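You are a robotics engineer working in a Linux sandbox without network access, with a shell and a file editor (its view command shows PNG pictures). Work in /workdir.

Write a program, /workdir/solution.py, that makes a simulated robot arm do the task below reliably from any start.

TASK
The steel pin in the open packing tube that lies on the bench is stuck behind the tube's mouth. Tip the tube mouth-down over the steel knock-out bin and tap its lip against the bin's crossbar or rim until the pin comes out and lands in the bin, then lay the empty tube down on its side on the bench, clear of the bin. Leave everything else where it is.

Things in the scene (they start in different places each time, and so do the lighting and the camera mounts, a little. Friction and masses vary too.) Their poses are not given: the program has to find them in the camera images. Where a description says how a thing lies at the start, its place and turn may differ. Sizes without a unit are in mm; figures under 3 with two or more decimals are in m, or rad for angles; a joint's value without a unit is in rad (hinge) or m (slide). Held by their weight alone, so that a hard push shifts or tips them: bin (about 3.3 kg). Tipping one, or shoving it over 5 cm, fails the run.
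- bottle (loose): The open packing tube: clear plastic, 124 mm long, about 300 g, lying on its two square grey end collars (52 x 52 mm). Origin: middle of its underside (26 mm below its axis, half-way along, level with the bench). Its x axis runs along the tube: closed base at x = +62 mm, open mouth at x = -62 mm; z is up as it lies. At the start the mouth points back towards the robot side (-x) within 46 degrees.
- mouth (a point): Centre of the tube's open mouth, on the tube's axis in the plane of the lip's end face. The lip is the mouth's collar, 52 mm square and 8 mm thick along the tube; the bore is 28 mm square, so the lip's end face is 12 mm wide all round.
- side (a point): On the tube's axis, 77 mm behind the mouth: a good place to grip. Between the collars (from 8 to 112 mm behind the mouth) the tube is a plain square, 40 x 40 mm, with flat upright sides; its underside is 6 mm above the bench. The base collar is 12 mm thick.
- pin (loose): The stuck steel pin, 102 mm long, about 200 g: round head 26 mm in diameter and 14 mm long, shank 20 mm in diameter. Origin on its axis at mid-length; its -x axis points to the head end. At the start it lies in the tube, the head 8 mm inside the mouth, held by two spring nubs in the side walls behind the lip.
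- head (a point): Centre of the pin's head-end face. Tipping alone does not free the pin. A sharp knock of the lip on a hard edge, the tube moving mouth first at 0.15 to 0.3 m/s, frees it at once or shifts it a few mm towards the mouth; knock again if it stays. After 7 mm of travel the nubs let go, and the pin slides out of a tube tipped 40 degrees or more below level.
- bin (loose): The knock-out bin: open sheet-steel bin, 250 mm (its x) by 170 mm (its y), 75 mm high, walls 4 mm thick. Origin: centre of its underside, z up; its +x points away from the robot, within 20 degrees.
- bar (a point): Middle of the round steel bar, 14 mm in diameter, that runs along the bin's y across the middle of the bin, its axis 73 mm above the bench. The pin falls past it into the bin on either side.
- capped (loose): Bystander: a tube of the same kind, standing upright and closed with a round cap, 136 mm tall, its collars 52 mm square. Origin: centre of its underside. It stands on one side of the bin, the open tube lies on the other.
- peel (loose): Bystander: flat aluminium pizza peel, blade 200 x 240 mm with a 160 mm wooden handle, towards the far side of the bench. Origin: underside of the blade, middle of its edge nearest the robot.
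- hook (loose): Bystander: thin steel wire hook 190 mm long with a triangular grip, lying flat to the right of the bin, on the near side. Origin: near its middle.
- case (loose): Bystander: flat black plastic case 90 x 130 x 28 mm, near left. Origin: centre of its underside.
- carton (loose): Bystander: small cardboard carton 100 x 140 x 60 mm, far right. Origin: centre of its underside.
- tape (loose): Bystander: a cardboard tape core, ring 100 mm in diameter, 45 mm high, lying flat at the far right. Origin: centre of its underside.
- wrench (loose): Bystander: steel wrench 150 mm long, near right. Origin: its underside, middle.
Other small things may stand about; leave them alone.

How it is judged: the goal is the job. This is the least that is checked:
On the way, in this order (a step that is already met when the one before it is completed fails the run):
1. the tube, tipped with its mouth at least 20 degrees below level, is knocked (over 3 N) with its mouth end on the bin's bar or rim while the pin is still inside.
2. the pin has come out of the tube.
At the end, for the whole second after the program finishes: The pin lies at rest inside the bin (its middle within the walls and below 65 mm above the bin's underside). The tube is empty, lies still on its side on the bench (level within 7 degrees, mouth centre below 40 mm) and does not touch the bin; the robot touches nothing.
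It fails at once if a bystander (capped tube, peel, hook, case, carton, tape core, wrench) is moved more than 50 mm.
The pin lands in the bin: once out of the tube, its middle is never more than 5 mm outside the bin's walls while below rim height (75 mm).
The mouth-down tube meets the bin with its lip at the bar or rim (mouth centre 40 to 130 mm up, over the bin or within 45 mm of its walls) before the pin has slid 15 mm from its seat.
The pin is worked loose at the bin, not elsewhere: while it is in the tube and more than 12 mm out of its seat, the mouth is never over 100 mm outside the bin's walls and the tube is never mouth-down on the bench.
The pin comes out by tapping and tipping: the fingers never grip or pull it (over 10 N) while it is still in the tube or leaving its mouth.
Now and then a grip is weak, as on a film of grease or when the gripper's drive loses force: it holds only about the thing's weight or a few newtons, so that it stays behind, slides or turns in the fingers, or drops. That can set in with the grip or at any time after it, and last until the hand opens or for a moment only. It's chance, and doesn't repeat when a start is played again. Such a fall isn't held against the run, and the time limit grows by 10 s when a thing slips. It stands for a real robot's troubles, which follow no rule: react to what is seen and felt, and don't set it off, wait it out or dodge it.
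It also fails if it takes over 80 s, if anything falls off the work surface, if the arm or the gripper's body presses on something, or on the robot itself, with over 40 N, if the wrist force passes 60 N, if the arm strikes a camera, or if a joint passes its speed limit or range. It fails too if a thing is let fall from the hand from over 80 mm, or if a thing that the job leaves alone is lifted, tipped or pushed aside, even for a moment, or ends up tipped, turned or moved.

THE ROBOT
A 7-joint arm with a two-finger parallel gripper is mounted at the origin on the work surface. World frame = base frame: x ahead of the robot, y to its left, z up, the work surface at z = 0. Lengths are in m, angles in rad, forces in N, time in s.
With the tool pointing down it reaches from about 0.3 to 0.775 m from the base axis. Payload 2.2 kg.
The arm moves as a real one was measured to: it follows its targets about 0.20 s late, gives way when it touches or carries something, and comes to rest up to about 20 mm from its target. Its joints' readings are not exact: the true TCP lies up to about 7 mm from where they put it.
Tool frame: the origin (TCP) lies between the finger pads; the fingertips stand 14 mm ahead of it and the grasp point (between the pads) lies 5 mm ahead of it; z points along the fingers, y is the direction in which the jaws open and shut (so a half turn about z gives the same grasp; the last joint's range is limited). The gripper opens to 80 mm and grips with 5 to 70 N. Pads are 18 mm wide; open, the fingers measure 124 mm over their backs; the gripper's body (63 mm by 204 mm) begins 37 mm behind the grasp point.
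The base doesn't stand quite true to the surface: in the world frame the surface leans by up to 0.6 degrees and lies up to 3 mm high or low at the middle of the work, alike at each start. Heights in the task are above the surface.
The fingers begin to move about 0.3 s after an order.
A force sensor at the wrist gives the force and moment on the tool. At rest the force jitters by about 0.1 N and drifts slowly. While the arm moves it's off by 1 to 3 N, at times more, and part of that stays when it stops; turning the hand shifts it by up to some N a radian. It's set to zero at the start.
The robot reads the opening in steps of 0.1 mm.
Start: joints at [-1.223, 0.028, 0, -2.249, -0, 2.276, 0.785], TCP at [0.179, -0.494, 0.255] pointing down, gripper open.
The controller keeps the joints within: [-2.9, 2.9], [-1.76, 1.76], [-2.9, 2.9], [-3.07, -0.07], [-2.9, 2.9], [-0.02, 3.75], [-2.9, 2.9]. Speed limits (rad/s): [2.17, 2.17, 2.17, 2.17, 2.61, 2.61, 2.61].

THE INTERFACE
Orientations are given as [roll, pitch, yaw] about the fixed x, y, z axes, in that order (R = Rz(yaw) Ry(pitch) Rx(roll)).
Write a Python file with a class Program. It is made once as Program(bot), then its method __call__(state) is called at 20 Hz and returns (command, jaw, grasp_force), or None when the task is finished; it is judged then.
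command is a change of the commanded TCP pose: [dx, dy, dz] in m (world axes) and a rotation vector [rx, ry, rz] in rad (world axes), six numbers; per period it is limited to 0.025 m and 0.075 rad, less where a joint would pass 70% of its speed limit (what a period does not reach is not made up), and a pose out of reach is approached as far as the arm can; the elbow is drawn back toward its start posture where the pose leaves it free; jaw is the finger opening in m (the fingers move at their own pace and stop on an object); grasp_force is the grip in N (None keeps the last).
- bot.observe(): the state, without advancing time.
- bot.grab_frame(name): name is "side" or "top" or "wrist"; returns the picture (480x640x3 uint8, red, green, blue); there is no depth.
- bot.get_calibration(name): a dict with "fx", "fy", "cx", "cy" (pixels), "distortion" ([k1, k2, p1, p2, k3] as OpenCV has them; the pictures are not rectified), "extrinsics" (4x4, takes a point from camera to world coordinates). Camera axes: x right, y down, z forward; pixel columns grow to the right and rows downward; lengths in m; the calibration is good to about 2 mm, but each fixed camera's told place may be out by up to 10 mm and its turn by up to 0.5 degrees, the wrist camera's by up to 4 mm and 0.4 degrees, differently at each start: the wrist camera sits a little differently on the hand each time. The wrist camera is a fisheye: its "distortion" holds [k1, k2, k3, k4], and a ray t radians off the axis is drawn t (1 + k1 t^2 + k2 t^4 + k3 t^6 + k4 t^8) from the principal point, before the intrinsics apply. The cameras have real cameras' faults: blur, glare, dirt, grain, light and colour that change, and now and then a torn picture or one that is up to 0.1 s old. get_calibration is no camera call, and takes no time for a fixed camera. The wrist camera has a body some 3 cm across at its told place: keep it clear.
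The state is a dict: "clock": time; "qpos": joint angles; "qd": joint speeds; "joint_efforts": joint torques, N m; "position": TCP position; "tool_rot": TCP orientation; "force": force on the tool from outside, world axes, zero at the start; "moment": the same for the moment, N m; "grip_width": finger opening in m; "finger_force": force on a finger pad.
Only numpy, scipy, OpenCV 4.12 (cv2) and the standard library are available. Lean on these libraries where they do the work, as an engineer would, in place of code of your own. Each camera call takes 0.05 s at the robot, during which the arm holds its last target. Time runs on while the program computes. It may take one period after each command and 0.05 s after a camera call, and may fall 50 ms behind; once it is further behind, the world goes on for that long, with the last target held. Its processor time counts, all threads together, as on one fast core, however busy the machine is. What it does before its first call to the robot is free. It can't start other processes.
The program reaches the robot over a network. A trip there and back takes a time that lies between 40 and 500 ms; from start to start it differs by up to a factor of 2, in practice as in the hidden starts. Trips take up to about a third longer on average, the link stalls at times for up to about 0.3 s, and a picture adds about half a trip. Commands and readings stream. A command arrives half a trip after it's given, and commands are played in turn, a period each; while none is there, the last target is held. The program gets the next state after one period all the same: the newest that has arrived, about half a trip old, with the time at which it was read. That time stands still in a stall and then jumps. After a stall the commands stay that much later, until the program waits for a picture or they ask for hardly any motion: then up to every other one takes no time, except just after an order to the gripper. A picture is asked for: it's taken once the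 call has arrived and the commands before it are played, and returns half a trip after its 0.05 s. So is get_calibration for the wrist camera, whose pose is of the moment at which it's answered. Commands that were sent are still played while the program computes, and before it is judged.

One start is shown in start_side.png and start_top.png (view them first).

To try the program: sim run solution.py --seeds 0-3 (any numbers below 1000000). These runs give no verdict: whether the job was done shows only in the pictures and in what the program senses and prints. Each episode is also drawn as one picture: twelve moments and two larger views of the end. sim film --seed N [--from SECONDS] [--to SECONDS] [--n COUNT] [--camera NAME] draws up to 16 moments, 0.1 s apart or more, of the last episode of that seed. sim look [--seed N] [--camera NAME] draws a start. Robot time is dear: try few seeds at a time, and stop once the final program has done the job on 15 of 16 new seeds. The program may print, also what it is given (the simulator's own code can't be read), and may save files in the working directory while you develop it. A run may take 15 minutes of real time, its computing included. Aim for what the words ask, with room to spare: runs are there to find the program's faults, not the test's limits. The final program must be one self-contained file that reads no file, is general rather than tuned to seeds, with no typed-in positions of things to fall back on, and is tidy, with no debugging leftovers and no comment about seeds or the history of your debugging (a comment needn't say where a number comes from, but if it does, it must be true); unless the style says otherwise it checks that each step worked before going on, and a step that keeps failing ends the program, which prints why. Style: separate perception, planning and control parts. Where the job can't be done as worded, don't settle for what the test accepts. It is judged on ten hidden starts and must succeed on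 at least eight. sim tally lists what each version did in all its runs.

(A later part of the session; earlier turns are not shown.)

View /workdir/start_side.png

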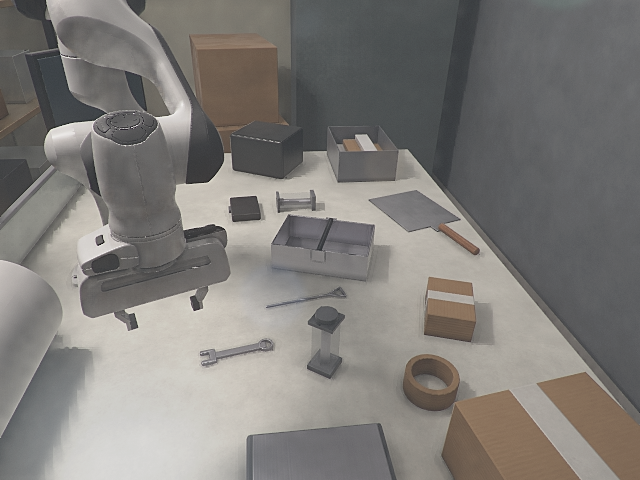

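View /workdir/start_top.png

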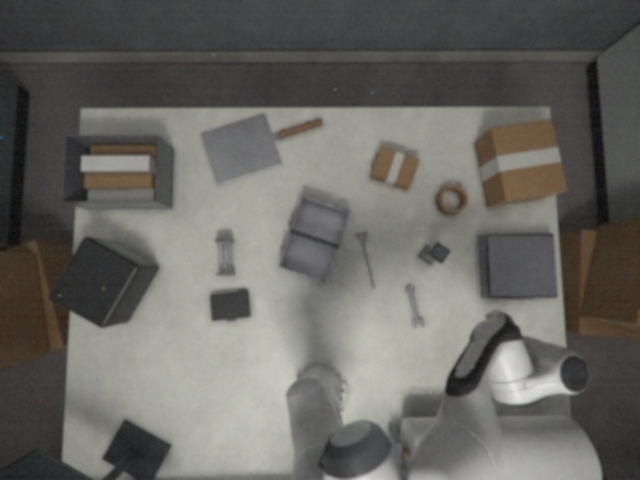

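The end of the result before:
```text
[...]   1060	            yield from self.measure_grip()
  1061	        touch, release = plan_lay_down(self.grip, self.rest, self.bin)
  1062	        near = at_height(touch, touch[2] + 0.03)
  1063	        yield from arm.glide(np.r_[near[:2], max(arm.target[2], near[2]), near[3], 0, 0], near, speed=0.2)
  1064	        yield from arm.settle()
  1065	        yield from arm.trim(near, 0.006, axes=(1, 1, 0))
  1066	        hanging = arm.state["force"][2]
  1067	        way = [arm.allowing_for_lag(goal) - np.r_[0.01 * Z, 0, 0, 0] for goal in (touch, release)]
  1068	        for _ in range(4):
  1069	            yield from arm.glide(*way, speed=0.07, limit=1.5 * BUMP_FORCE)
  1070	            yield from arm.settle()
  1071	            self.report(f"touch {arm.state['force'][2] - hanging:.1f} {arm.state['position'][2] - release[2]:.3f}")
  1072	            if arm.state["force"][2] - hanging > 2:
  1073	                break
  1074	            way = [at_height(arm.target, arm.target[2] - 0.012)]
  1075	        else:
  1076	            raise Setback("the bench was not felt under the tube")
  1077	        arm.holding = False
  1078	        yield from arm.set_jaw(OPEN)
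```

```bash
cd /workdir && wc -l solution.py && sed -n 1,560p solution.py
```

```bash
cd /workdir && sed -n 561,1100p solution.py
```

```text
1078 solution.py
"""Knock the stuck pin out of the packing tube into the bin, then lay the tube down.

Perception fits edge models of the bin and the tube to the pictures, planning turns the
poses into tool goals, control streams smooth motions, and Program runs the job.

The tube is tipped sideways, along the bar, because tipping it straight away from the
robot would take joint 6 past its range. Units are m, rad, N and s.
"""
import itertools

import cv2
import numpy as np
from scipy import ndimage, optimize
from scipy.spatial.transform import Rotation

X, Y, Z = np.eye(3)
PERIOD = 0.05

# Tube frame: origin on the axis at mid-length, x from the mouth to the base.
TUBE_HALF = np.array([0.062, 0.026, 0.026])
BODY_HALF = np.array([0.052, 0.020, 0.020])
BODY_X = -0.002
PIN_WEIGHT = 2.0
# Bin frame: origin at the centre of its underside, y along the bar.
BIN_HALF = np.array([0.125, 0.085])
RIM_Z, WALL, BAR_Z, BAR_RADIUS = 0.075, 0.004, 0.073, 0.007
BAR_TOP = BAR_Z + BAR_RADIUS


class Failure(Exception):
    """The job cannot go on."""


class Setback(Exception):
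    """A step did not work, and the tube has to be found and picked up again."""


class Pose:
    """A rigid transform."""

    def __init__(self, p, R):
        self.p, self.R = np.array(p, float), np.array(R, float)

    def __matmul__(self, other):
        return Pose(self.apply(other.p), self.R @ other.R)

    def apply(self, points):
        return np.asarray(points) @ self.R.T + self.p

    def inv(self):
        return Pose(-self.p @ self.R, self.R.T)

    @property
    def yaw(self):
        return np.arctan2(self.R[1, 0], self.R[0, 0])


def turn(rotvec):
    return Rotation.from_rotvec(rotvec).as_matrix()


def level_pose(x, y, z, yaw):
    return Pose([x, y, z], turn(yaw * Z))


def tool_pose(goal):
    """Pose of a tool goal [x, y, z, yaw, tip, roll]; tip > 0 lowers the tool's -x side."""
    yaw, tip, roll = goal[3:]
    return Pose(goal[:3], Rotation.from_euler("ZYX", [yaw, -tip, np.pi + roll]).as_matrix())


def grid(*axes):
    return np.array(list(itertools.product(*axes)), float)


def box_distance(points, half):
    """Signed distance to a box centred on the origin."""
    d = np.abs(points) - half
    return np.linalg.norm(np.maximum(d, 0), axis=-1) + np.minimum(d.max(-1), 0)


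TUBE_CORNERS = grid(*[(-1, 1)] * 3) * TUBE_HALF


# ======================================================================== perception

class Outline:
    """Points along a thing's edges, with what is needed to tell which ones are seen.

    It is made of groups (edges, point spacing, weight).
    An edge is (start, end, normal of one face, normal of the other, radius). A radius
    makes it one silhouette of a rod. Plates are the x positions of opaque tube collars.
    A fit feels edges from about `capture` pixels away, and counts `slack` pixels of
    outline as unmatched, which favours the poses that explain more of the picture.
    """

    def __init__(self, groups, plates=(), capture=6, slack=40):
        rows = []
        for edges, spacing, weight in groups:
            for a, b, n1, n2, radius in edges:
                length = np.linalg.norm(b - a)
                count = max(1, round(length / spacing))
                rows += [np.r_[a + (b - a) * (i + 0.5) / count, (b - a) / length, n1, n2, radius,
                               weight * length / count] for i in range(count)]
        rows = np.array(rows)
        self.points, self.tangents, self.n1, self.n2 = np.split(rows[:, :12], 4, axis=1)
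        self.radius, self.length = rows[:, 12], rows[:, 13]
        self.plates, self.capture, self.slack = plates, capture, slack

    def seen_from(self, eyes):
        """Edge points (n, m, 3) and their visibility (n, m) for n viewpoints."""
        rays = eyes[:, None] - self.points
        facing = np.maximum(*(eyes @ n.T - (self.points * n).sum(1) for n in (self.n1, self.n2)))
        seen = np.clip(facing / (0.15 * np.linalg.norm(eyes, axis=1, keepdims=True)), 0, 1)
        for x in self.plates:
            t = (x - self.points[:, 0]) / (rays[..., 0] + 1e-9)
            y, z = (np.abs(self.points[:, k] + t * rays[..., k]) for k in (1, 2))
            seen[(np.maximum(y, z) < TUBE_HALF[1] - 5e-4) & (t > 1e-3) & (t < 1)] = 0
        if not self.radius.any():
            return self.points, seen
        side = np.cross(self.tangents, rays)
        side /= np.linalg.norm(side, axis=-1, keepdims=True)
        return self.points + side * self.radius[:, None], np.where(self.radius, 1.0, seen)


def box_edges(centre, half):
    """The twelve edges of a box, the four along x first."""
    edges = []
    for a, b, c in ((X, Y, Z), (Y, Z, X), (Z, X, Y)):
        for sb, sc in grid((-1, 1), (-1, 1)):
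            mid = centre + (sb * b + sc * c) * half
            edges.append((mid - a * half, mid + a * half, sb * b, sc * c, 0))
    return edges


def rod_edges(a, b, radius):
    return [(a, b, 0 * X, 0 * X, r) for r in (radius, -radius)]


def rim_edges(inset):
    corners = [np.r_[(BIN_HALF - inset) * s, RIM_Z] for s in ((1, 1), (1, -1), (-1, -1), (-1, 1))]
    return [(a, b, Z, Z, 0) for a, b in zip(corners, corners[1:] + corners[:1])]


COLLAR_EDGES = (box_edges(-0.058 * X, np.array([0.004, 0.026, 0.026]))
                + box_edges(0.056 * X, np.array([0.006, 0.026, 0.026])))
BODY_EDGES = box_edges(BODY_X * X, BODY_HALF)[:4]
COLLAR_FACES = (-0.054, 0.050)
TUBE = Outline([(COLLAR_EDGES, 0.009, 1), (BODY_EDGES, 0.018, 0.4)], COLLAR_FACES)
ROUGH_TUBE = Outline([(COLLAR_EDGES, 0.018, 1)], COLLAR_FACES, slack=100)
HELD_TUBE = Outline([(COLLAR_EDGES, 0.009, 1), (BODY_EDGES, 0.012, 0.4)], COLLAR_FACES, 16, 500)
COLLAR_TOPS = Outline([([e for e in COLLAR_EDGES if e[2][2] + e[3][2] > 0], 0.001, 1)])
BIN = Outline([(rim_edges(0) + rim_edges(WALL), 0.018, 1),
               (rod_edges(BAR_Z * Z - 0.08 * Y, BAR_Z * Z + 0.08 * Y, BAR_RADIUS), 0.014, 2)])
BIN_ENDS = Outline([([e for inset in (0, WALL) for e in rim_edges(inset) if e[0][0] == e[1][0]], 0.008, 1)])


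def gradients(grey):
    return cv2.Sobel(grey, -1, 1, 0, scale=1 / 8), cv2.Sobel(grey, -1, 0, 1, scale=1 / 8)


def edge_field(gx, gy, contrast):
    """Edge normals as doubled angles, saturating at the given contrast."""
    return np.dstack([gx * gx - gy * gy, 2 * gx * gy]) / (gx * gx + gy * gy + contrast ** 2)[..., None]


def blur(image, sigma):
    return cv2.GaussianBlur(image, (0, 0), sigma)


class View:
    """One picture from a pinhole camera, with that camera's pose."""

    def __init__(self, rgb, calibration, pose):
        c = calibration
        self.pose = pose
        self.K = np.array([[c["fx"], 0, c["cx"]], [0, c["fy"], c["cy"]], [0, 0, 1]])
        self.distortion = np.array(c["distortion"], float)
        grey = blur(rgb.astype(np.float32).mean(2), 1.0)
        self.grey = np.log(grey + np.float32(1 + 0.1 * np.percentile(grey[::4, ::4], 80)))

    def pixels(self, local):
        return cv2.projectPoints(local, 0 * X, 0 * X, self.K, self.distortion)[0]

    def project(self, points):
        local = (points.reshape(-1, 3) - self.pose.p) @ self.pose.R
        return self.pixels(local).reshape(points.shape[:-1] + (2,)).astype(np.float32)

    def sample(self, image, points):
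        return cv2.remap(image, self.project(points), None, cv2.INTER_LINEAR,
                         borderMode=cv2.BORDER_REPLICATE)


class WristView(View):
    """One fisheye picture, with edge maps for model fitting."""

    def __init__(self, rgb, calibration, pose, unhidden):
        super().__init__(rgb, calibration, pose)
        self.unhidden = unhidden
        gx, gy = gradients(self.grey)
        scale = 16000
        ridges = cv2.Canny((gx * scale).astype(np.int16), (gy * scale).astype(np.int16),
                           0.012 * scale, 0.02 * scale, L2gradient=True) > 0
        field = edge_field(gx, gy, 0.04) * (ridges * unhidden)[..., None]
        self.strength = np.linalg.norm(field, axis=2)
        self.edges, self.spreads = field, {}

    def spread(self, *sigmas):
        """The edge field widened to the given scales, with the hand mask as a third channel."""
        if sigmas not in self.spreads:
            field = sum(2.5 * s * blur(self.edges, s) for s in sigmas) / len(sigmas)
            self.spreads[sigmas] = np.dstack([field, self.unhidden])
        return self.spreads[sigmas]

    def pixels(self, local):
        flat = local[:, :2] / np.maximum(local[:, 2:], 1e-3)
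        return cv2.fisheye.distortPoints(flat[None], self.K, self.distortion)

    def support(self, field, outline, R, p):
        """For each pose (R, p), the share of the visible outline that lies on image edges."""
        points, seen = outline.seen_from(np.einsum("nji,nj->ni", R, self.pose.p - p))
        back = R.transpose(0, 2, 1)
        world = points @ back + p[:, None]
        uv = self.project(world)
        du, dv = np.moveaxis(self.project(world + 0.002 * outline.tangents @ back) - uv, -1, 0)
        f = cv2.remap(field, uv, None, cv2.INTER_LINEAR)
        square = du * du + dv * dv + 1e-4
        match = (f[..., 0] * (dv * dv - du * du) - f[..., 1] * 2 * du * dv) / square
        pixels = np.sqrt(square) * outline.length / 0.002 * seen * f[..., 2]
        return (np.clip(match, -0.2, 1) * pixels).sum(1) / (pixels.sum(1) + outline.slack)

    def fit(self, outline, guess, span, tries=2, size=24, rounds=22):
        """Best (score, pose) within +-span of the guess: shifts and turns in its own frame."""
        span = np.array(span, float)
        polish = np.minimum(span, [0.005] * 3 + [0.07] * 3)
        coarse = self.spread(outline.capture / 3, outline.capture)
        fine = self.spread(outline.capture / 6)
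        fits = []
        for attempt in range(tries):
            _, pose = self._search(coarse, outline, guess, span, size, rounds, attempt)
            fits.append(self._search(fine, outline, pose, polish, size // 2, 12, attempt))
        return best(fits)

    def _search(self, field, outline, centre, span, size, rounds, rng):
        free = span > 0

        def poses(x):
            d = np.zeros((x.shape[1], 6))
            d[:, free] = x.T
            return centre.R @ turn(d[:, 3:]), centre.apply(d[:, :3])

        result = optimize.differential_evolution(
            lambda x: -self.support(field, outline, *poses(x)), np.c_[-span, span][free],
            strategy="randtobest1bin", popsize=size, maxiter=rounds, recombination=0.9, tol=0,
            x0=0 * span[free], polish=False, vectorized=True, updating="deferred", rng=rng)
        R, p = poses(result.x[:, None])
        return -result.fun, Pose(p[0], R[0])


def best(fits):
    return max(fits, key=lambda fit: fit[0], default=(0.0, None))


def plane_points(low, high, step, z):
    gx, gy = np.meshgrid(np.arange(low[0], high[0], step), np.arange(low[1], high[1], step))
    return np.dstack([gx, gy, np.full_like(gx, z)])


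def peaks(scores, yaws, points, allowed, count):
    """The strongest local maxima of per-yaw score maps, as (x, y, yaw)."""
    top = np.max(scores, 0)
    found = (top == ndimage.maximum_filter(top, 11)) & allowed
    rows = np.c_[points[found][:, :2], yaws[np.argmax(scores, 0)[found]]]
    return rows[np.argsort(-top[found])[:count]]


def within_reach(points):
    radius = np.hypot(points[..., 0], points[..., 1])
    return (radius > 0.3) & (radius < 0.8)


def bin_guesses(view):
    """Likely bin poses in a picture from above, by correlation with a dark box and darker bar."""
    step = 0.004
    points = plane_points((0.2, -0.5), (0.95, 0.5), step, RIM_Z)
    image = view.sample(view.grey, points)
    image -= blur(image, 5)
    patch = plane_points((-0.188, -0.188), (0.19, 0.19), step, 0)
    yaws = np.radians(np.arange(-24, 25, 4))
    scores = []
    for yaw in yaws:
        local = (patch @ turn(yaw * Z))[..., :2]
        edge = box_distance(local, BIN_HALF)
        on_bar = (edge < 0) & (np.abs(local[..., 0]) < BAR_RADIUS)
        template = blur(np.select([on_bar, edge < -0.01, edge < 0], [-1.6, -0.7, -1.0]), 1)
        window = (edge < 0.025).astype(float)
        template = (template - blur(template, 5)) * window
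        energy = cv2.filter2D(image * image, -1, window) + 4e-4 * window.sum()
        scores.append(cv2.filter2D(image, -1, template / np.linalg.norm(template)) / np.sqrt(energy))
    return [level_pose(x, y, 0, yaw) for x, y, yaw in peaks(scores, yaws, points, within_reach(points), 3)]


def measure_bin(view, guess):
    """(score, pose) of the bin near the guess."""
    return view.fit(BIN, guess, [0.04, 0.04, 0.015, 0, 0, 0.14])


def collar_guesses(view, low, high, floor, yaws, allowed, count):
    """Likely poses of a tube lying at the given floor height, from its collars' top faces."""
    step, reach = 0.002, 36
    points = plane_points(low, high, step, floor + 2 * TUBE_HALF[2])
    field = edge_field(*gradients(view.sample(view.grey, points)), 0.03)
    field *= view.sample(view.unhidden, points)[..., None]
    field -= 0.5 * blur(field, 5)
    scores = []
    for yaw in yaws:
        col, row = np.round(COLLAR_TOPS.points @ turn(yaw * Z).T / step + reach).astype(int).T[:2]
        tx, ty, _ = (COLLAR_TOPS.tangents @ turn(yaw * Z).T).T
        kernel = np.zeros((2 * reach + 1, 2 * reach + 1, 2), np.float32)
        np.add.at(kernel, (row, col), np.c_[ty * ty - tx * tx, -2 * tx * ty])
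        scores.append(sum(cv2.filter2D(field[..., k], -1, kernel[..., k]) for k in (0, 1)))
    return [level_pose(x, y, floor + TUBE_HALF[2], yaw)
            for x, y, yaw in peaks(scores, yaws, points, allowed(points), count)]


def reversed_tube(tube):
    return tube @ Pose(0 * X, turn(np.pi * Z))


def spot_tube(view, bin_pose):
    """(score, pose) of the tube as it lies at the start, anywhere beside the bin."""
    def allowed(points):
        beside = box_distance(bin_pose.inv().apply(points)[..., :2], BIN_HALF) > 0.02
        return beside & within_reach(points)

    guesses = collar_guesses(view, (0.2, -0.6), (0.85, 0.6), bin_pose.p[2],
                             np.radians(np.arange(-49, 50, 7)), allowed, 12)
    return best(view.fit(TUBE, g, [0.014, 0.014, 0.008, 0, 0, 0.2], 1, 12, 10) for g in guesses)


def measure_tube(view, guess):
    """(score, pose) of a lying tube near the guess, from close above."""
    floor = guess.p[2] - TUBE_HALF[2]
    guesses = collar_guesses(view, guess.p - 0.12, guess.p + 0.12, floor,
                             guess.yaw + np.radians(np.arange(-21, 22, 7)),
                             lambda points: np.linalg.norm(points - guess.p, axis=-1) < 0.06, 2)
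    return best(view.fit(TUBE, g, [0.02, 0.02, 0.014, 0, 0, 0.17], 1) for g in [guess] + guesses)


def either_way_round(view, tube, span):
    """The better fit of the tube as guessed and end for end."""
    return best(view.fit(TUBE, guess, span, 1, 16) for guess in (tube, reversed_tube(tube)))


def remeasure_tube(view, guess):
    """(score, pose) of a tube that has been let go or dropped near the guess, from close above."""
    if is_level(guess):
        _, tube = measure_tube(view, level_pose(*guess.p, guess.yaw))
        return either_way_round(view, tube, [0.008, 0.005, 0.006, 0, 0, 0.05])
    _, tube = view.fit(TUBE, guess, [0.012] * 3 + [0.07] * 3, 4, 16, 24)
    return either_way_round(view, tube, [0.008] * 3 + [0.08] * 3)


def is_level(tube):
    return abs(tube.R[2, 0]) < 0.12 and abs(tube.R[2, 1] * tube.R[2, 2]) < 0.12


def propped_poses(centre, bin_pose):
    """Random (R, p) of a tube that leans on the bin, lies across its top or stands on end."""
    rng = np.random.default_rng(0)

    def turns(pitch, roll):
        return Rotation.from_euler("ZYX", np.c_[rng.uniform(-np.pi, np.pi, len(pitch)), pitch, roll]).as_matrix()

    count = 16000
    pitch = rng.uniform(0.6, 1.1, count)
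    leaning = turns(pitch, rng.normal(0, 0.2, count))
    props = BIN.points[rng.integers(len(BIN.points), size=count)] + rng.normal(0, 0.006, (count, 3)) * (X + Y)
    from_prop = np.outer(RIM_Z / np.sin(pitch) - TUBE_HALF[0], X) + TUBE_HALF[2] * Z
    leaning_at = bin_pose.apply(props) + np.einsum("nij,nj->ni", leaning, from_prop)
    count = 3000
    across = turns(rng.normal(0, 0.08, count), np.zeros(count))
    across_at = bin_pose.apply(np.c_[rng.uniform(-BIN_HALF, BIN_HALF, (count, 2)), np.full(count, 0.1)])
    standing = turns(np.full(count, np.pi / 2), np.zeros(count))
    standing_at = np.c_[centre[:2] + rng.uniform(-0.15, 0.15, (count, 2)),
                        np.full(count, bin_pose.p[2] + TUBE_HALF[0])]
    return np.vstack([leaning, across, standing]), np.vstack([leaning_at, across_at, standing_at])


def search_fallen_tube(view, survey, centre, bin_pose):
    """(score, pose) of a tube that has come to rest in any way around the centre.

    Edges that the first survey picture showed too, such as the bin's, count against a pose.
    """
    def novelty(outline, sigmas, R, p):
        now, before = (v.support(v.spread(*sigmas), outline, R, p) for v in (view, survey))
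        return now - 0.7 * np.maximum(before, 0)

    def discounted(fit):
        return novelty(TUBE, [1], fit[1].R[None], fit[1].p[None])[0], fit[1]

    guesses = collar_guesses(view, centre - 0.28, centre + 0.28, bin_pose.p[2],
                             np.radians(np.arange(-90, 90, 7.5)), lambda points: points[..., 0] > 0.2, 12)
    _, tube = best(view.fit(TUBE, g, [0.014, 0.014, 0.01, 0, 0, 0.2], 1, 12, 10) for g in guesses)
    lying = either_way_round(view, tube, [0.01, 0.008, 0.008, 0, 0, 0.1])
    if lying[0] > 0.52:
        return lying
    R, p = propped_poses(centre, bin_pose)
    scores = np.concatenate([novelty(ROUGH_TUBE, (3, 7), R[i:i + 1000], p[i:i + 1000])
                             for i in range(0, len(p), 1000)])
    span = [0.018] * 3 + [0.3] * 3
    _, tube = best(discounted(view.fit(TUBE, Pose(p[i], R[i]), span, 1, 8, 14)) for i in np.argsort(-scores)[:16])
    _, tube = view.fit(TUBE, tube, span, 2, 14, 26)
    return best([discounted(lying), discounted(either_way_round(view, tube, [0.008] * 3 + [0.1] * 3))])


def measure_grip(view, tool, grip):
    """(score, pose) of the tube in the tool frame. It can slide and turn between the pads."""
    score, tube = view.fit(HELD_TUBE, tool @ grip, [0.008, 0.005, 0.008, 0.08, 0.1, 0], 1, 16, 15)
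    if score < 0.4 or np.linalg.norm(tube.p - tool.apply(grip.p)) > 0.007:
        wide = [view.fit(HELD_TUBE, tool @ grip @ Pose(0 * X, turn(-pitch * Y)),
                         [0.048, 0.005, 0.025, 0, 0.35, 0], 1, 24, 22) for pitch in (0, 0, 0.3, -0.3, 0.6, -0.6)]
        if best(wide)[0] > score + 0.03:
            score, tube = best(wide)
    return score, tool.inv() @ tube


def resight_bin(view, bin_pose):
    """The bin's pose, shifted across the bar to fit its end walls as seen past the held tube."""
    score, seen = view.fit(BIN_ENDS, bin_pose, [0.02, 0, 0.008, 0, 0, 0], 1)
    return Pose(np.r_[seen.p[:2], bin_pose.p[2]], bin_pose.R) if score > 0.35 else bin_pose


def floor_edges(view, bin_pose):
    """Edge strength over the bin's floor, on a 1 mm grid in the bin's frame."""
    inner = BIN_HALF - 2 * WALL
    return view.sample(view.strength, bin_pose.apply(plane_points(-inner, inner, 0.001, 0.015)))


def new_edge_length(before, after):
    """Length of the floor edges that show now and did not before."""
    known = cv2.dilate(before, np.ones((9, 9), np.uint8))
    return 0.001 * np.count_nonzero((after > 0.25) & (after > 2 * known))


def pin_contrast(view, tube):
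    """How much lengthwise structure shows in the bore: high with the pin, low without."""
    points = tube.apply(plane_points((-0.035, -0.0115), (0.04, 0.012), 0.0005, 0))
    profile = view.sample(view.grey, points)
    return np.median(np.abs(np.diff(profile, axis=0)).sum(0))


def clutter_points(view, tube):
    """Bench positions (n, 2) and strengths of the edges seen around a lying tube."""
    points = plane_points(tube.p - 0.12, tube.p + 0.12, 0.002, tube.p[2] - TUBE_HALF[2])
    own = np.zeros_like(view.strength)
    cv2.fillConvexPoly(own, cv2.convexHull(view.project(tube.apply(TUBE_CORNERS * 1.04)).astype(int)), 1)
    strength = view.sample(blur(view.strength ** 2 * (1 - own), 1), points)
    return points[strength > 0.05][:, :2], strength[strength > 0.05]


class Cameras:
    def __init__(self, bot):
        self.bot = bot
        self.lens = bot.get_calibration("wrist")
        self.mount = measured_pose(bot.observe()).inv() @ self._pose(self.lens)
        self.unhidden = self._clear_of_hand()

    @staticmethod
    def _pose(calibration):
        matrix = np.array(calibration["extrinsics"])
        return Pose(matrix[:3, 3], matrix[:3, :3])

    def _clear_of_hand(self):
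        """Pixel mask: the gripper's body hides rays over 54 degrees behind the tool axis."""
        c = self.lens
        K = np.array([[c["fx"], 0, c["cx"]], [0, c["fy"], c["cy"]], [0, 0, 1]])
        pixels = plane_points((0, 0), (640, 480), 1.0, 0)[..., :2].reshape(1, -1, 2)
        flat = cv2.fisheye.undistortPoints(pixels, K, np.array(c["distortion"], float))[0]
        rays = np.c_[flat, np.ones(len(flat))] @ self.mount.R.T
        clear = np.arctan2(-rays[:, 0], rays[:, 2]) < np.radians(54)
        return clear.reshape(480, 640).astype(np.float32)

    def top(self):
        calibration = self.bot.get_calibration("top")
        return View(self.bot.grab_frame("top"), calibration, self._pose(calibration))

    def wrist(self):
        """A wrist picture and the robot's state when it was taken."""
        rgb = self.bot.grab_frame("wrist")
        state = self.bot.observe()
        return WristView(rgb, self.lens, measured_pose(state) @ self.mount, self.unhidden), state


def measured_pose(state):
    return Pose(state["position"], Rotation.from_euler("xyz", state["tool_rot"]).as_matrix())


# ========================================================================== planning

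OPEN = 0.068                    # jaw opening around the tube
GRASP_AHEAD = 0.005             # grasp point ahead of the TCP
GRIP_STATION = 0.008            # along the tube, close to its centre of mass
# Tube pitch and stroke speed of each knock. The first ones are made at a shallow pitch,
# because a loosely held pin can leave a steep tube before it has been knocked.
KNOCKS = [(np.radians(pitch), speed) for pitch, speed in
          ((48, 0.27), (48, 0.27), (62, 0.27), (62, 0.31), (62, 0.31), (62, 0.31))]
KNOCK_GAP = 0.04                # run-up above the bar
SURVEY_Z, CARRY_Z = 0.30, 0.15
INSPECT_RISE = 0.145            # of the TCP over the tube's axis
ENOUGH_ROOM = 0.007             # between the hand and the bin
ROLLS = np.radians([0, -4, 4, -8, 8, -12, 12, -16, 16])
YAW_RANGE = (-1.95, 3.5)        # tool yaw from the radial direction that joint 7 allows

PALM = grid(np.linspace(-0.0315, 0.0315, 5), np.linspace(-0.102, 0.102, 29), [GRASP_AHEAD - 0.037])
FINGERS = np.array([[x, side * (OPEN / 2 + back * share), z]
                    for z, back in ((0.014, 0.01), (0, 0.012), (-0.015, 0.018), (-0.03, 0.022))
                    for x, side, share in grid((-0.009, 0.009), (-1, 1), (0, 1))])


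def bin_clearance(points, bin_pose):
    """Least distance from the points to the bin's walls and bar, and to its floor level."""
    local = bin_pose.inv().apply(points)
    across = np.abs(box_distance(local[:, :2], BIN_HALF - WALL / 2)) - WALL / 2
    walls = np.hypot(np.maximum(across, 0), np.maximum(local[:, 2] - RIM_Z, 0))
    from_axis = local - BAR_Z * Z - np.outer(np.clip(local[:, 1], -BIN_HALF[1], BIN_HALF[1]), Y)
    return min(walls.min(), np.linalg.norm(from_axis, axis=1).min() - BAR_RADIUS, local[:, 2].min())


def hand_clearance(goal, bin_pose):
    """Clearance of the open hand from the bin on its way straight down to the goal."""
    points = tool_pose(goal).apply(np.vstack([PALM, FINGERS]))
    return bin_clearance(np.vstack([points + rise * Z for rise in (0, 0.02, 0.04)]), bin_pose)


def reachable_yaw(yaw, position):
    """The same direction as a yaw that joint 7 can reach there, or None."""
    radial = np.arctan2(position[1], position[0])
    relative = (yaw - radial - YAW_RANGE[0]) % (2 * np.pi) + YAW_RANGE[0]
    return radial + relative if relative < YAW_RANGE[1] else None


def viewpoint(position, height, yaw=0.0):
    """Tool goal that shows the position in the middle of the wrist picture."""
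    xy = position[:2] - 0.02 * turn(yaw * Z)[:2, 0]
    return np.r_[xy * min(1, 0.74 / np.linalg.norm(xy)), height, yaw, 0, 0]


def bin_viewpoint(bin_pose):
    return viewpoint(bin_pose.p - 0.02 * X, SURVEY_Z)


def grasp_attitude(tube):
    """The tube's pose with its most upright sides on y, and the tool yaw and roll that suit them."""
    faces = [tube @ Pose(0 * X, turn(k * np.pi / 2 * X)) for k in range(4)]
    tube = max(faces, key=lambda face: face.R[2, 2] - 2 * abs(face.R[2, 1]))
    side = tube.R[:, 1]
    heading, lean = np.arctan2(-side[0], side[1]), np.arcsin(side[2])
    yaw = reachable_yaw(heading, tube.p)
    if yaw is None:
```

```text
        return tube, reachable_yaw(heading + np.pi, tube.p), -lean
    return tube, yaw, lean


def plan_grasp(tube, bin_pose):
    """Tool goal that takes the tube by its flat sides, and the tube's pose in the tool frame.

    Next to the bin the grip goes higher and the hand leans, so that its body clears the rim.
    """
    tube, yaw, lean = grasp_attitude(tube)
    options = []
    for shift, rise, roll in grid((0, -0.015, 0.015, -0.03, 0.027, -0.045), (0.007, 0.01, 0.013), ROLLS):
        goal = np.r_[tube.apply((GRIP_STATION + shift) * X), yaw, 0, lean + roll]
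        goal[:3] -= (rise + GRASP_AHEAD) * tool_pose(goal).R[:, 2]
        palm = box_distance((tube.inv() @ tool_pose(goal)).apply(PALM), TUBE_HALF).min()
        room = min(hand_clearance(goal, bin_pose), palm + 0.004, ENOUGH_ROOM)
        options.append((room - 0.15 * abs(shift) - 0.25 * rise - 0.015 * abs(roll), room, goal))
    _, room, goal = max(options, key=lambda option: option[0])
    if room < 0.001 or np.linalg.norm(goal[:2]) > 0.8:
        raise Failure("the tube lies where the hand cannot get at it")
    return goal, tool_pose(goal).inv() @ tube


def grip_pitch(grip):
    """How far the mouth hangs below the tool's -x direction."""
    return np.arctan2(-grip.R[2, 0], grip.R[0, 0])


def has_slipped(before, after):
    """Whether the tube has slid or turned in the fingers by more than a sound grip allows."""
    return np.linalg.norm(after.p - before.p) > 0.014 or abs(grip_pitch(after) - grip_pitch(before)) > 0.25


def plan_knock(grip, bin_pose, pitch):
    """Tool goal from which to knock the lip's lower edge on the bar, and the stroke's direction.

    The stroke runs from the pads towards that edge, so that the blow hardly twists the grip.
    The spot leaves most of the bin's width ahead of the mouth for the pin to fall into.
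    """
    yaw = np.clip(bin_pose.yaw + np.pi / 2, np.radians(70), np.radians(85))
    goal = np.array([0, 0, 0, yaw, pitch - grip_pitch(grip), 0])
    tool = tool_pose(goal)
    corners = (tool @ grip).apply(TUBE_CORNERS[:4])
    lip = corners[np.argsort(corners[:, 2])[:2]].mean(0)
    direction = lip - tool.apply(GRASP_AHEAD * Z)
    direction /= np.linalg.norm(direction)
    goal[:3] = bin_pose.apply([0, 0.035, BAR_TOP]) - lip - KNOCK_GAP * direction
    return goal, direction


def suits_knocking(grip):
    return -0.3 < grip_pitch(grip) < 0.45 and grip.apply(-TUBE_HALF[0] * X)[0] < -0.045


def plan_rest(tube, clutter, bin_pose):
    """Where to lay the tube down: about where it lay, moved off whatever lay close to it."""
    positions, strengths = clutter
    options = []
    for dx, dy in grid(*[np.linspace(-0.024, 0.024, 9)] * 2):
        spot = tube @ Pose([dx, dy, 0], np.eye(3))
        gaps = box_distance((positions - spot.p[:2]) @ spot.R[:2, :2], TUBE_HALF[:2])
        crowding = strengths @ np.clip(1 - gaps / 0.018, 0, 1.5)
        from_bin = box_distance(bin_pose.inv().apply(spot.p)[:2], BIN_HALF)
        options.append((crowding + 150 * np.hypot(dx, dy) + 300 * max(0.12 - from_bin, 0), spot))
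    return min(options, key=lambda option: option[0])[1]


def plan_lay_down(grip, rest, bin_pose):
    """Tool goals at which the held tube first touches its resting place, and is let go.

    A tube that hangs steeply in the fingers is set on its lower end and leant over
    until it is sure to settle on its side.
    """
    yaw = rest.yaw
    if abs(grip_pitch(grip)) > np.radians(110):
        grip = reversed_tube(grip)
        yaw = reachable_yaw(yaw + np.pi, rest.p) or yaw + np.pi / 2
        rest = level_pose(*rest.p, yaw)
    pitch = grip_pitch(grip)
    steep = abs(pitch) > 0.55
    tip = -np.copysign(0.45, pitch) if steep else 0.0
    hinge = grip.inv().apply(GRASP_AHEAD * Z)
    edge = np.array([-np.copysign(TUBE_HALF[0], pitch), 0, -TUBE_HALF[2]])

    def goal_for(tube_pitch, roll):
        goal = np.r_[rest.apply(edge + turn(-tube_pitch * Y) @ (hinge - edge)), yaw, tip, roll]
        goal[:3] -= GRASP_AHEAD * tool_pose(goal).R[:, 2]
        return goal

    final_pitch = np.clip(pitch + tip, -0.6, 0.6)
    flat = np.arcsin(-grip.R[2, 1])
    roll = max(flat + ROLLS, key=lambda r: min(hand_clearance(goal_for(final_pitch, r), bin_pose), ENOUGH_ROOM)
               - 0.015 * abs(r - flat))
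    return goal_for(np.clip(pitch, -1.3, 1.3), roll), goal_for(final_pitch, roll)


def lies_clear(tube, rest, bin_pose):
    """Whether the tube lies flat at bench level and off the bin."""
    outline = bin_pose.inv().apply(tube.apply(grid(np.linspace(-1, 1, 9), (-1, 1), [0]) * TUBE_HALF))
    return (is_level(tube) and abs(tube.p[2] - rest.p[2]) < 0.01
            and box_distance(outline[:, :2], BIN_HALF).min() > 0.008)


def backed_off(goal, distance):
    """The goal moved back along the fingers."""
    return np.r_[tool_pose(goal).apply(-distance * Z), goal[3:]]


def at_height(goal, z):
    return np.r_[goal[:2], z, goal[3:]]


# =========================================================================== control

GRIP_FORCE = 70.0
BUMP_FORCE = 25.0
TURN_RATES = np.array([1.25, 0.72, 0.72])   # yaw, tip, roll: no joint nears its speed limit
STILL_RATES = np.array([0.12, 0.04, 0.12, 0.05, 0.12, 0.06, 0.12])  # the elbow may drift
LOAD_SAG = 0.012    # the arm sinks about this far under the tube's weight


class Arm:
    """Motions as generators that yield one command per period."""

    def __init__(self, bot):
        self.bot = bot
        self.state = bot.observe()
        _, pitch, yaw = self.state["tool_rot"]
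        self.target = np.r_[self.state["position"], yaw, -pitch, 0]
        self.jaw = 0.08
        self.holding = False

    @property
    def pose(self):
        return measured_pose(self.state)

    def step(self, target):
        if self.holding and self.state["grip_width"] < BODY_HALF[1]:
            self.holding = False
            raise Setback("the tube slipped out of the fingers")
        spin = Rotation.from_matrix(tool_pose(target).R @ tool_pose(self.target).R.T).as_rotvec()
        command = np.r_[target[:3] - self.target[:3], spin]
        self.target = np.array(target, float)
        yield command, self.jaw, GRIP_FORCE

    def pause(self, seconds):
        for _ in range(round(seconds / PERIOD)):
            yield from self.step(self.target)

    def glide(self, *goals, speed=0.33, limit=BUMP_FORCE):
        """Move smoothly by way of the goals, each leg starting as the last one slows down."""
        origin = self.target
        legs = np.diff([origin, *goals], axis=0)
        spans = 1.5 * np.maximum(np.maximum(np.linalg.norm(legs[:, :3], axis=1) / speed,
                                            np.linalg.norm(legs[:, 3:] / TURN_RATES, axis=1)), 0.2)
        overlaps = 0.3 * np.minimum(spans[:-1], spans[1:])
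        starts = np.r_[0, np.cumsum(spans[:-1] - overlaps)]
        for t in np.arange(PERIOD, starts[-1] + spans[-1] + PERIOD, PERIOD):
            if np.linalg.norm(self.state["force"]) > limit:
                raise Setback("the hand bumped into something")
            u = np.clip((t - starts) / spans, 0, 1)
            yield from self.step(origin + (3 * u ** 2 - 2 * u ** 3) @ legs)

    def grips_firmly(self):
        return self.state["finger_force"] > 0.6 * GRIP_FORCE

    def is_still(self):
        return (np.abs(self.state["qd"]) < STILL_RATES).all()

    def settle(self):
        """Wait until the commands sent so far have been played and the arm is at rest."""
        yield from self.pause(0.35)
        self.bot.get_calibration("wrist")  # answered only after the queued commands
        self.state = self.bot.observe()
        for _ in range(15):
            if self.is_still():
                break
            yield from self.pause(PERIOD)

    def allowing_for_lag(self, goal):
        """The target that should end at the goal, given how far the arm now rests from its own."""
        return goal + np.r_[np.clip(self.target[:3] - self.state["position"], -0.025, 0.025), 0, 0, 0]

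    def trim(self, goal, tolerance, axes=(1, 1, 1)):
        """From rest, correct for the friction and sag that stop the arm short of the goal."""
        for _ in range(2):
            error = (goal[:3] - self.state["position"]) * axes
            if np.linalg.norm(error) < tolerance:
                break
            yield from self.glide(self.target + np.r_[np.clip(error, -0.04, 0.04), 0, 0, 0])
            yield from self.settle()

    def rise_to(self, z):
        """Go straight up, also when pressed against something."""
        if self.target[2] < z:
            yield from self.glide(at_height(self.target, z), speed=0.25, limit=np.inf)

    def set_jaw(self, opening):
        """Order an opening and wait until the fingers have stopped."""
        self.jaw = opening
        yield from self.pause(0.5)
        yield from self.settle()
        for _ in range(8):
            width = self.state["grip_width"]
            yield from self.pause(0.15)
            if abs(self.state["grip_width"] - width) < 5e-4:
                break

    def strike(self, stroke, speed):
        """Drive through the stroke and come back. Returns the largest upward force sampled."""
        top, start, peak = self.target, self.state["force"][2], 0.0
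        count = round(np.linalg.norm(stroke) / (speed * PERIOD))
        for share in np.r_[np.linspace(0, 1, count + 1)[1:], 1, np.linspace(1, 0, 9), np.zeros(6)]:
            yield from self.step(top + share * np.r_[stroke, 0, 0, 0])
            peak = max(peak, self.state["force"][2] - start)
        return peak

    def load(self):
        """Weight on the tipped hand, plus a steady offset.

        The moment about the jaw axis is steadier than the force, so it counts for more.
        """
        readings = []
        for _ in range(4):
            R = self.pose.R
            lever = np.cross(0.215 * R[:, 2], -Z) @ R[:, 1]
            readings.append(0.8 * self.state["moment"] @ R[:, 1] / lever - 0.2 * self.state["force"][2])
            yield from self.pause(PERIOD)
        return np.mean(readings)


# =========================================================================== the job

GOOD_FIT, LIKELY_FIT, HELD_FIT = 0.45, 0.27, 0.3
MAX_PICKS = 5
TIME_LIMIT = 80.0


class Program:
    def __init__(self, bot):
        self.arm = Arm(bot)
        self.cameras = Cameras(bot)
        self.bin = None         # pose of the bin
        self.survey = None      # first picture of the bin and its surroundings
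        self.rest = None        # pose in which to lay the tube down
        self.grip = None        # pose of the held tube in the tool frame
        self.first_grip = None  # the same as it should be
        self.steps = self.run()

    def __call__(self, state):
        self.arm.state = state
        return next(self.steps, None)

    def report(self, text):
        print(f"{self.arm.state['clock']:5.1f} s: {text}")

    def run(self):
        try:
            yield from self.do_job()
        except (Failure, Setback) as reason:
            self.report(f"stopping: {reason}")

    def do_job(self):
        self.survey = yield from self.find_bin()
        tube, view = yield from self.find_tube()
        self.rest = plan_rest(tube, clutter_points(view, tube), self.bin)
        full_contrast = pin_contrast(view, tube)
        has_pin, felt_pin_go = True, False
        for _ in range(MAX_PICKS):
            if (yield from self.attempt(self.pick_up(tube))) and has_pin:
                felt_pin_go = yield from self.attempt(self.knock_out())
            laid = False
            for _ in range(2):
                if self.arm.holding:
                    laid = yield from self.attempt(self.lay_down())
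            if self.arm.holding:
                raise Failure("the tube cannot be laid down")
            tube, view = yield from self.find_tube_again(self.rest if laid else tube)
            in_place = np.linalg.norm(tube.p - self.rest.p) < 0.04
            contrast = pin_contrast(view, tube) / full_contrast
            has_pin = (in_place and contrast > 0.6) if felt_pin_go else contrast > 0.3
            self.report(f"the tube {'holds the pin' if has_pin else 'is empty'} (contrast {contrast:.2f})")
            if not has_pin and lies_clear(tube, self.rest, self.bin) and (in_place or self.time_left() < 25):
                yield from self.confirm_pin_in_bin()
                return
        raise Failure(f"the job is still not done after {MAX_PICKS} picks")

    def attempt(self, step):
        """Run a step. After a setback, lift the hand clear and return False."""
        try:
            yield from step
            return True
        except Setback as reason:
            self.report(reason)
        try:
            yield from self.arm.rise_to(self.above(CARRY_Z))
        except Setback as reason:
            self.report(reason)
        return False

    def above(self, height):
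        return self.bin.p[2] + height

    def time_left(self):
        return TIME_LIMIT - self.arm.state["clock"]

    # ---- looking

    def look(self):
        """A wrist picture taken with the arm at rest."""
        for wait in (0.45, 0.15, 0.15):
            yield from self.arm.pause(wait)
            view, self.arm.state = self.cameras.wrist()
            if self.arm.is_still():
                break
        return view

    def find_bin(self):
        """Guess the bin from the top camera and measure it from above. Returns that picture."""
        guess = bin_guesses(self.cameras.top())[0]
        for _ in range(4):
            yield from self.arm.glide(bin_viewpoint(guess), speed=0.45)
            view = yield from self.look()
            score, self.bin = measure_bin(view, guess)
            if score > GOOD_FIT:
                self.report(f"bin at {self.bin.p.round(3)} (fit {score:.2f})")
                return view
            _, guess = best(measure_bin(view, other) for other in bin_guesses(view))
        raise Failure("the bin was not found")

    def find_tube(self):
        """Spot the tube from above the bin or, failing that, from either side of it."""
        view = self.survey
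        for side in (0, 0.28, -0.28):
            if side:
                yield from self.arm.rise_to(SURVEY_Z)
                yield from self.arm.glide(viewpoint(np.array([min(self.bin.p[0], 0.55), side]), SURVEY_Z))
                view = yield from self.look()
            score, guess = spot_tube(view, self.bin)
            self.report(f"spot {score:.2f} {guess.p.round(3)}")
            if score > LIKELY_FIT:
                tube, close_view = yield from self.inspect_tube(guess, measure_tube)
                if tube is not None:
                    return tube, close_view
        raise Failure("the open tube was not found")

    def inspect_tube(self, guess, measure):
        """Look at the tube from close above. Its pose is None if it isn't there."""
        goal = viewpoint(guess.p, guess.p[2] + INSPECT_RISE, grasp_attitude(guess)[1])
        yield from self.arm.rise_to(goal[2] - 0.02)
        yield from self.arm.glide(goal)
        for _ in range(2):
            view = yield from self.look()
            score, tube = measure(view, guess)
            self.report(f"inspect {score:.2f} {tube.p.round(3)} {tube.R[:, 0].round(2)}")
            if score > GOOD_FIT:
                self.report(f"tube at {tube.p.round(3)} (fit {score:.2f})")
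                return tube, view
        return None, view

    def find_tube_again(self, expected):
        """Find the tube where it is expected or, if it fell, around where the hand lost it."""
        arm = self.arm
        arm.jaw = OPEN
        centre = arm.pose.p
        if np.linalg.norm((centre - expected.p)[:2]) < 0.06:
            tube, view = yield from self.inspect_tube(expected, remeasure_tube)
            if tube is not None:
                return tube, view
        yield from arm.rise_to(self.above(0.2))
        yield from arm.glide(np.r_[arm.target[:2], 0.24, arm.target[3], 0, 0])
        for spot, height in ((centre, 0.24), ((centre + self.rest.p) / 2, SURVEY_Z), (centre + 0.08 * X, SURVEY_Z)):
            yield from arm.glide(viewpoint(spot, height))
            view = yield from self.look()
            score, guess = search_fallen_tube(view, self.survey, spot, self.bin)
            self.report(f"fallen {score:.2f} {guess.p.round(3)}")
            if score > LIKELY_FIT:
                tube, view = yield from self.inspect_tube(guess, remeasure_tube)
                if tube is not None:
                    return tube, view
        raise Failure("the fallen tube was not found")

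    def confirm_pin_in_bin(self):
        if self.time_left() < 8:
            self.report("no time is left to look for the pin in the bin")
            return
        yield from self.arm.glide(at_height(self.arm.target, 0.22), bin_viewpoint(self.bin), speed=0.45)
        view = yield from self.look()
        _, bin_pose = measure_bin(view, self.bin)
        length = new_edge_length(floor_edges(self.survey, self.bin), floor_edges(view, bin_pose))
        self.report(f"new edges {length:.3f} bin moved {(self.bin.inv() @ bin_pose).p.round(3)}")
        if length < 0.06:
            raise Failure("the pin cannot be seen in the bin")
        self.report("done: the pin is in the bin")

    def measure_grip(self):
        """Update how the tube sits in the fingers. Returns the picture."""
        for _ in range(2):
            view = yield from self.look()
            score, grip = measure_grip(view, self.arm.pose, self.grip)
            self.report(f"grip {score:.2f} {grip.p.round(3)} {np.degrees(grip_pitch(grip)):.0f} roll {np.degrees(grip.R[2, 1]):.0f}")
            if score > HELD_FIT:
                self.grip = grip
                return view
        self.report("the grip cannot be seen; going by its last measurement")
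        return view

    def require_sound_grip(self):
        if has_slipped(self.first_grip, self.grip):
            raise Setback("the tube has slipped in the fingers and needs a new grip")
        if not self.arm.grips_firmly():
            raise Setback("the fingers have lost force and need a new grip")

    # ---- handling

    def pick_up(self, tube):
        arm = self.arm
        arm.jaw = OPEN
        goal, _ = plan_grasp(tube, self.bin)
        yield from arm.glide(backed_off(goal, 0.06), speed=0.2)
        view = yield from self.look()
        score, closer = view.fit(TUBE, tube, [0.01, 0.01, 0.01, 0, 0, 0.08])
        self.report(f"closer {score:.2f} {closer.p.round(3)}")
        goal, self.grip = plan_grasp(closer if score > GOOD_FIT else tube, self.bin)
        self.first_grip = self.grip
        free = arm.state["force"][2]
        target = arm.allowing_for_lag(goal)
        yield from arm.glide(backed_off(target, 0.05), target, speed=0.12)
        yield from arm.settle()
        self.report(f"goal {goal.round(3)} off {(tool_pose(goal).inv().apply(arm.pose.p) * 1000).round(1)} f {arm.state['force'][2] - free:.1f}")
        if arm.state["force"][2] - free > 5:
            raise Setback("the hand came down on something")
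        yield from arm.trim(goal, 0.004)
        yield from self.close_on_tube()
        yield from arm.glide(at_height(arm.target, goal[2] + 0.05),
                             np.r_[goal[:2], max(self.above(CARRY_Z), goal[2] + 0.1), goal[3], 0, 0], speed=0.22)
        yield from self.measure_grip()

    def close_on_tube(self):
        arm = self.arm
        for _ in range(3):
            yield from arm.set_jaw(0.0)
            width, force = arm.state["grip_width"], arm.state["finger_force"]
            on_sides = 0.036 < width < 0.047
            if on_sides and arm.grips_firmly():
                arm.holding = True
                return
            self.report(f"poor grip: the fingers closed to {width * 1000:.0f} mm with {force:.0f} N")
            yield from arm.set_jaw(OPEN)
            if not on_sides:
                break
        raise Setback("the tube was not gripped")

    def knock_out(self):
        """Tip the tube over the bar and knock until the pin's weight has gone."""
        arm = self.arm
        self.require_sound_grip()
        if not suits_knocking(self.grip):
            raise Setback("this grip is no good for knocking")
        goal, _ = plan_knock(self.grip, self.bin, KNOCKS[0][0])
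        hover = at_height(goal, goal[2] + LOAD_SAG)
        halfway = np.r_[(arm.target[:2] + goal[:2]) / 2, max(arm.target[2], hover[2] - 0.03), goal[3], 0, 0]
        yield from arm.glide(halfway, hover)
        view = yield from self.measure_grip()
        sighted = resight_bin(view, self.bin)
        full = yield from arm.load()
        for count, (pitch, speed) in enumerate(KNOCKS):
            self.require_sound_grip()
            goal, direction = plan_knock(self.grip, sighted, pitch)
            if abs(goal[4] - arm.target[4]) > 0.12:
                yield from arm.glide(arm.allowing_for_lag(goal))
                yield from arm.settle()
            yield from arm.trim(goal, 0.007)
            peak = yield from arm.strike((KNOCK_GAP + 0.04) * direction, speed)
            yield from self.measure_grip()
            lost = full - (yield from arm.load())
            self.report(f"knock {count + 1}: about {peak:.0f} N, load down by {lost:.1f} N")
            if lost > 0.35 * PIN_WEIGHT:
                yield from self.shed_pin()
                if full - (yield from arm.load()) > 0.5 * PIN_WEIGHT:
                    return
        raise Setback(f"the pin is still in after {len(KNOCKS)} knocks")

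    def shed_pin(self):
        """A freed pin may stand on the bar: carry it off the bar and let it drop beside it."""
        aside = self.arm.target + np.r_[self.bin.R @ [-0.05, 0, 0], 0, 0, 0]
        yield from self.arm.glide(aside, aside + [0, 0, 0.025, 0, 0.15, 0], speed=0.12)
        yield from self.arm.settle()

    def lay_down(self):
        arm = self.arm
        goal, _ = plan_lay_down(self.grip, self.rest, self.bin)
        start = arm.target
        level = np.r_[goal[:2], max(self.above(CARRY_Z), goal[2] + 0.06), start[3], 0, 0]
        if np.linalg.norm(goal[:2] - start[:2]) > 0.06:
            high = max(start[2], self.above(0.21))
            halfway = np.r_[(start[:2] + goal[:2]) / 2, high, start[3], 0.6 * start[4], 0]
            yield from arm.rise_to(high - 0.01)
            yield from arm.glide(halfway, at_height(level, high - 0.02), np.r_[level[:3], goal[3], 0, 0])
            yield from self.measure_grip()
        touch, release = plan_lay_down(self.grip, self.rest, self.bin)
        near = at_height(touch, touch[2] + 0.03)
        yield from arm.glide(np.r_[near[:2], max(arm.target[2], near[2]), near[3], 0, 0], near, speed=0.2)
        yield from arm.settle()
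        yield from arm.trim(near, 0.006, axes=(1, 1, 0))
        hanging = arm.state["force"][2]
        way = [arm.allowing_for_lag(goal) - np.r_[0.01 * Z, 0, 0, 0] for goal in (touch, release)]
        for _ in range(4):
            yield from arm.glide(*way, speed=0.07, limit=1.5 * BUMP_FORCE)
            yield from arm.settle()
            self.report(f"touch {arm.state['force'][2] - hanging:.1f} {arm.state['position'][2] - release[2]:.3f}")
            if arm.state["force"][2] - hanging > 2:
                break
            way = [at_height(arm.target, arm.target[2] - 0.012)]
        else:
            raise Setback("the bench was not felt under the tube")
        arm.holding = False
        yield from arm.set_jaw(OPEN)
```

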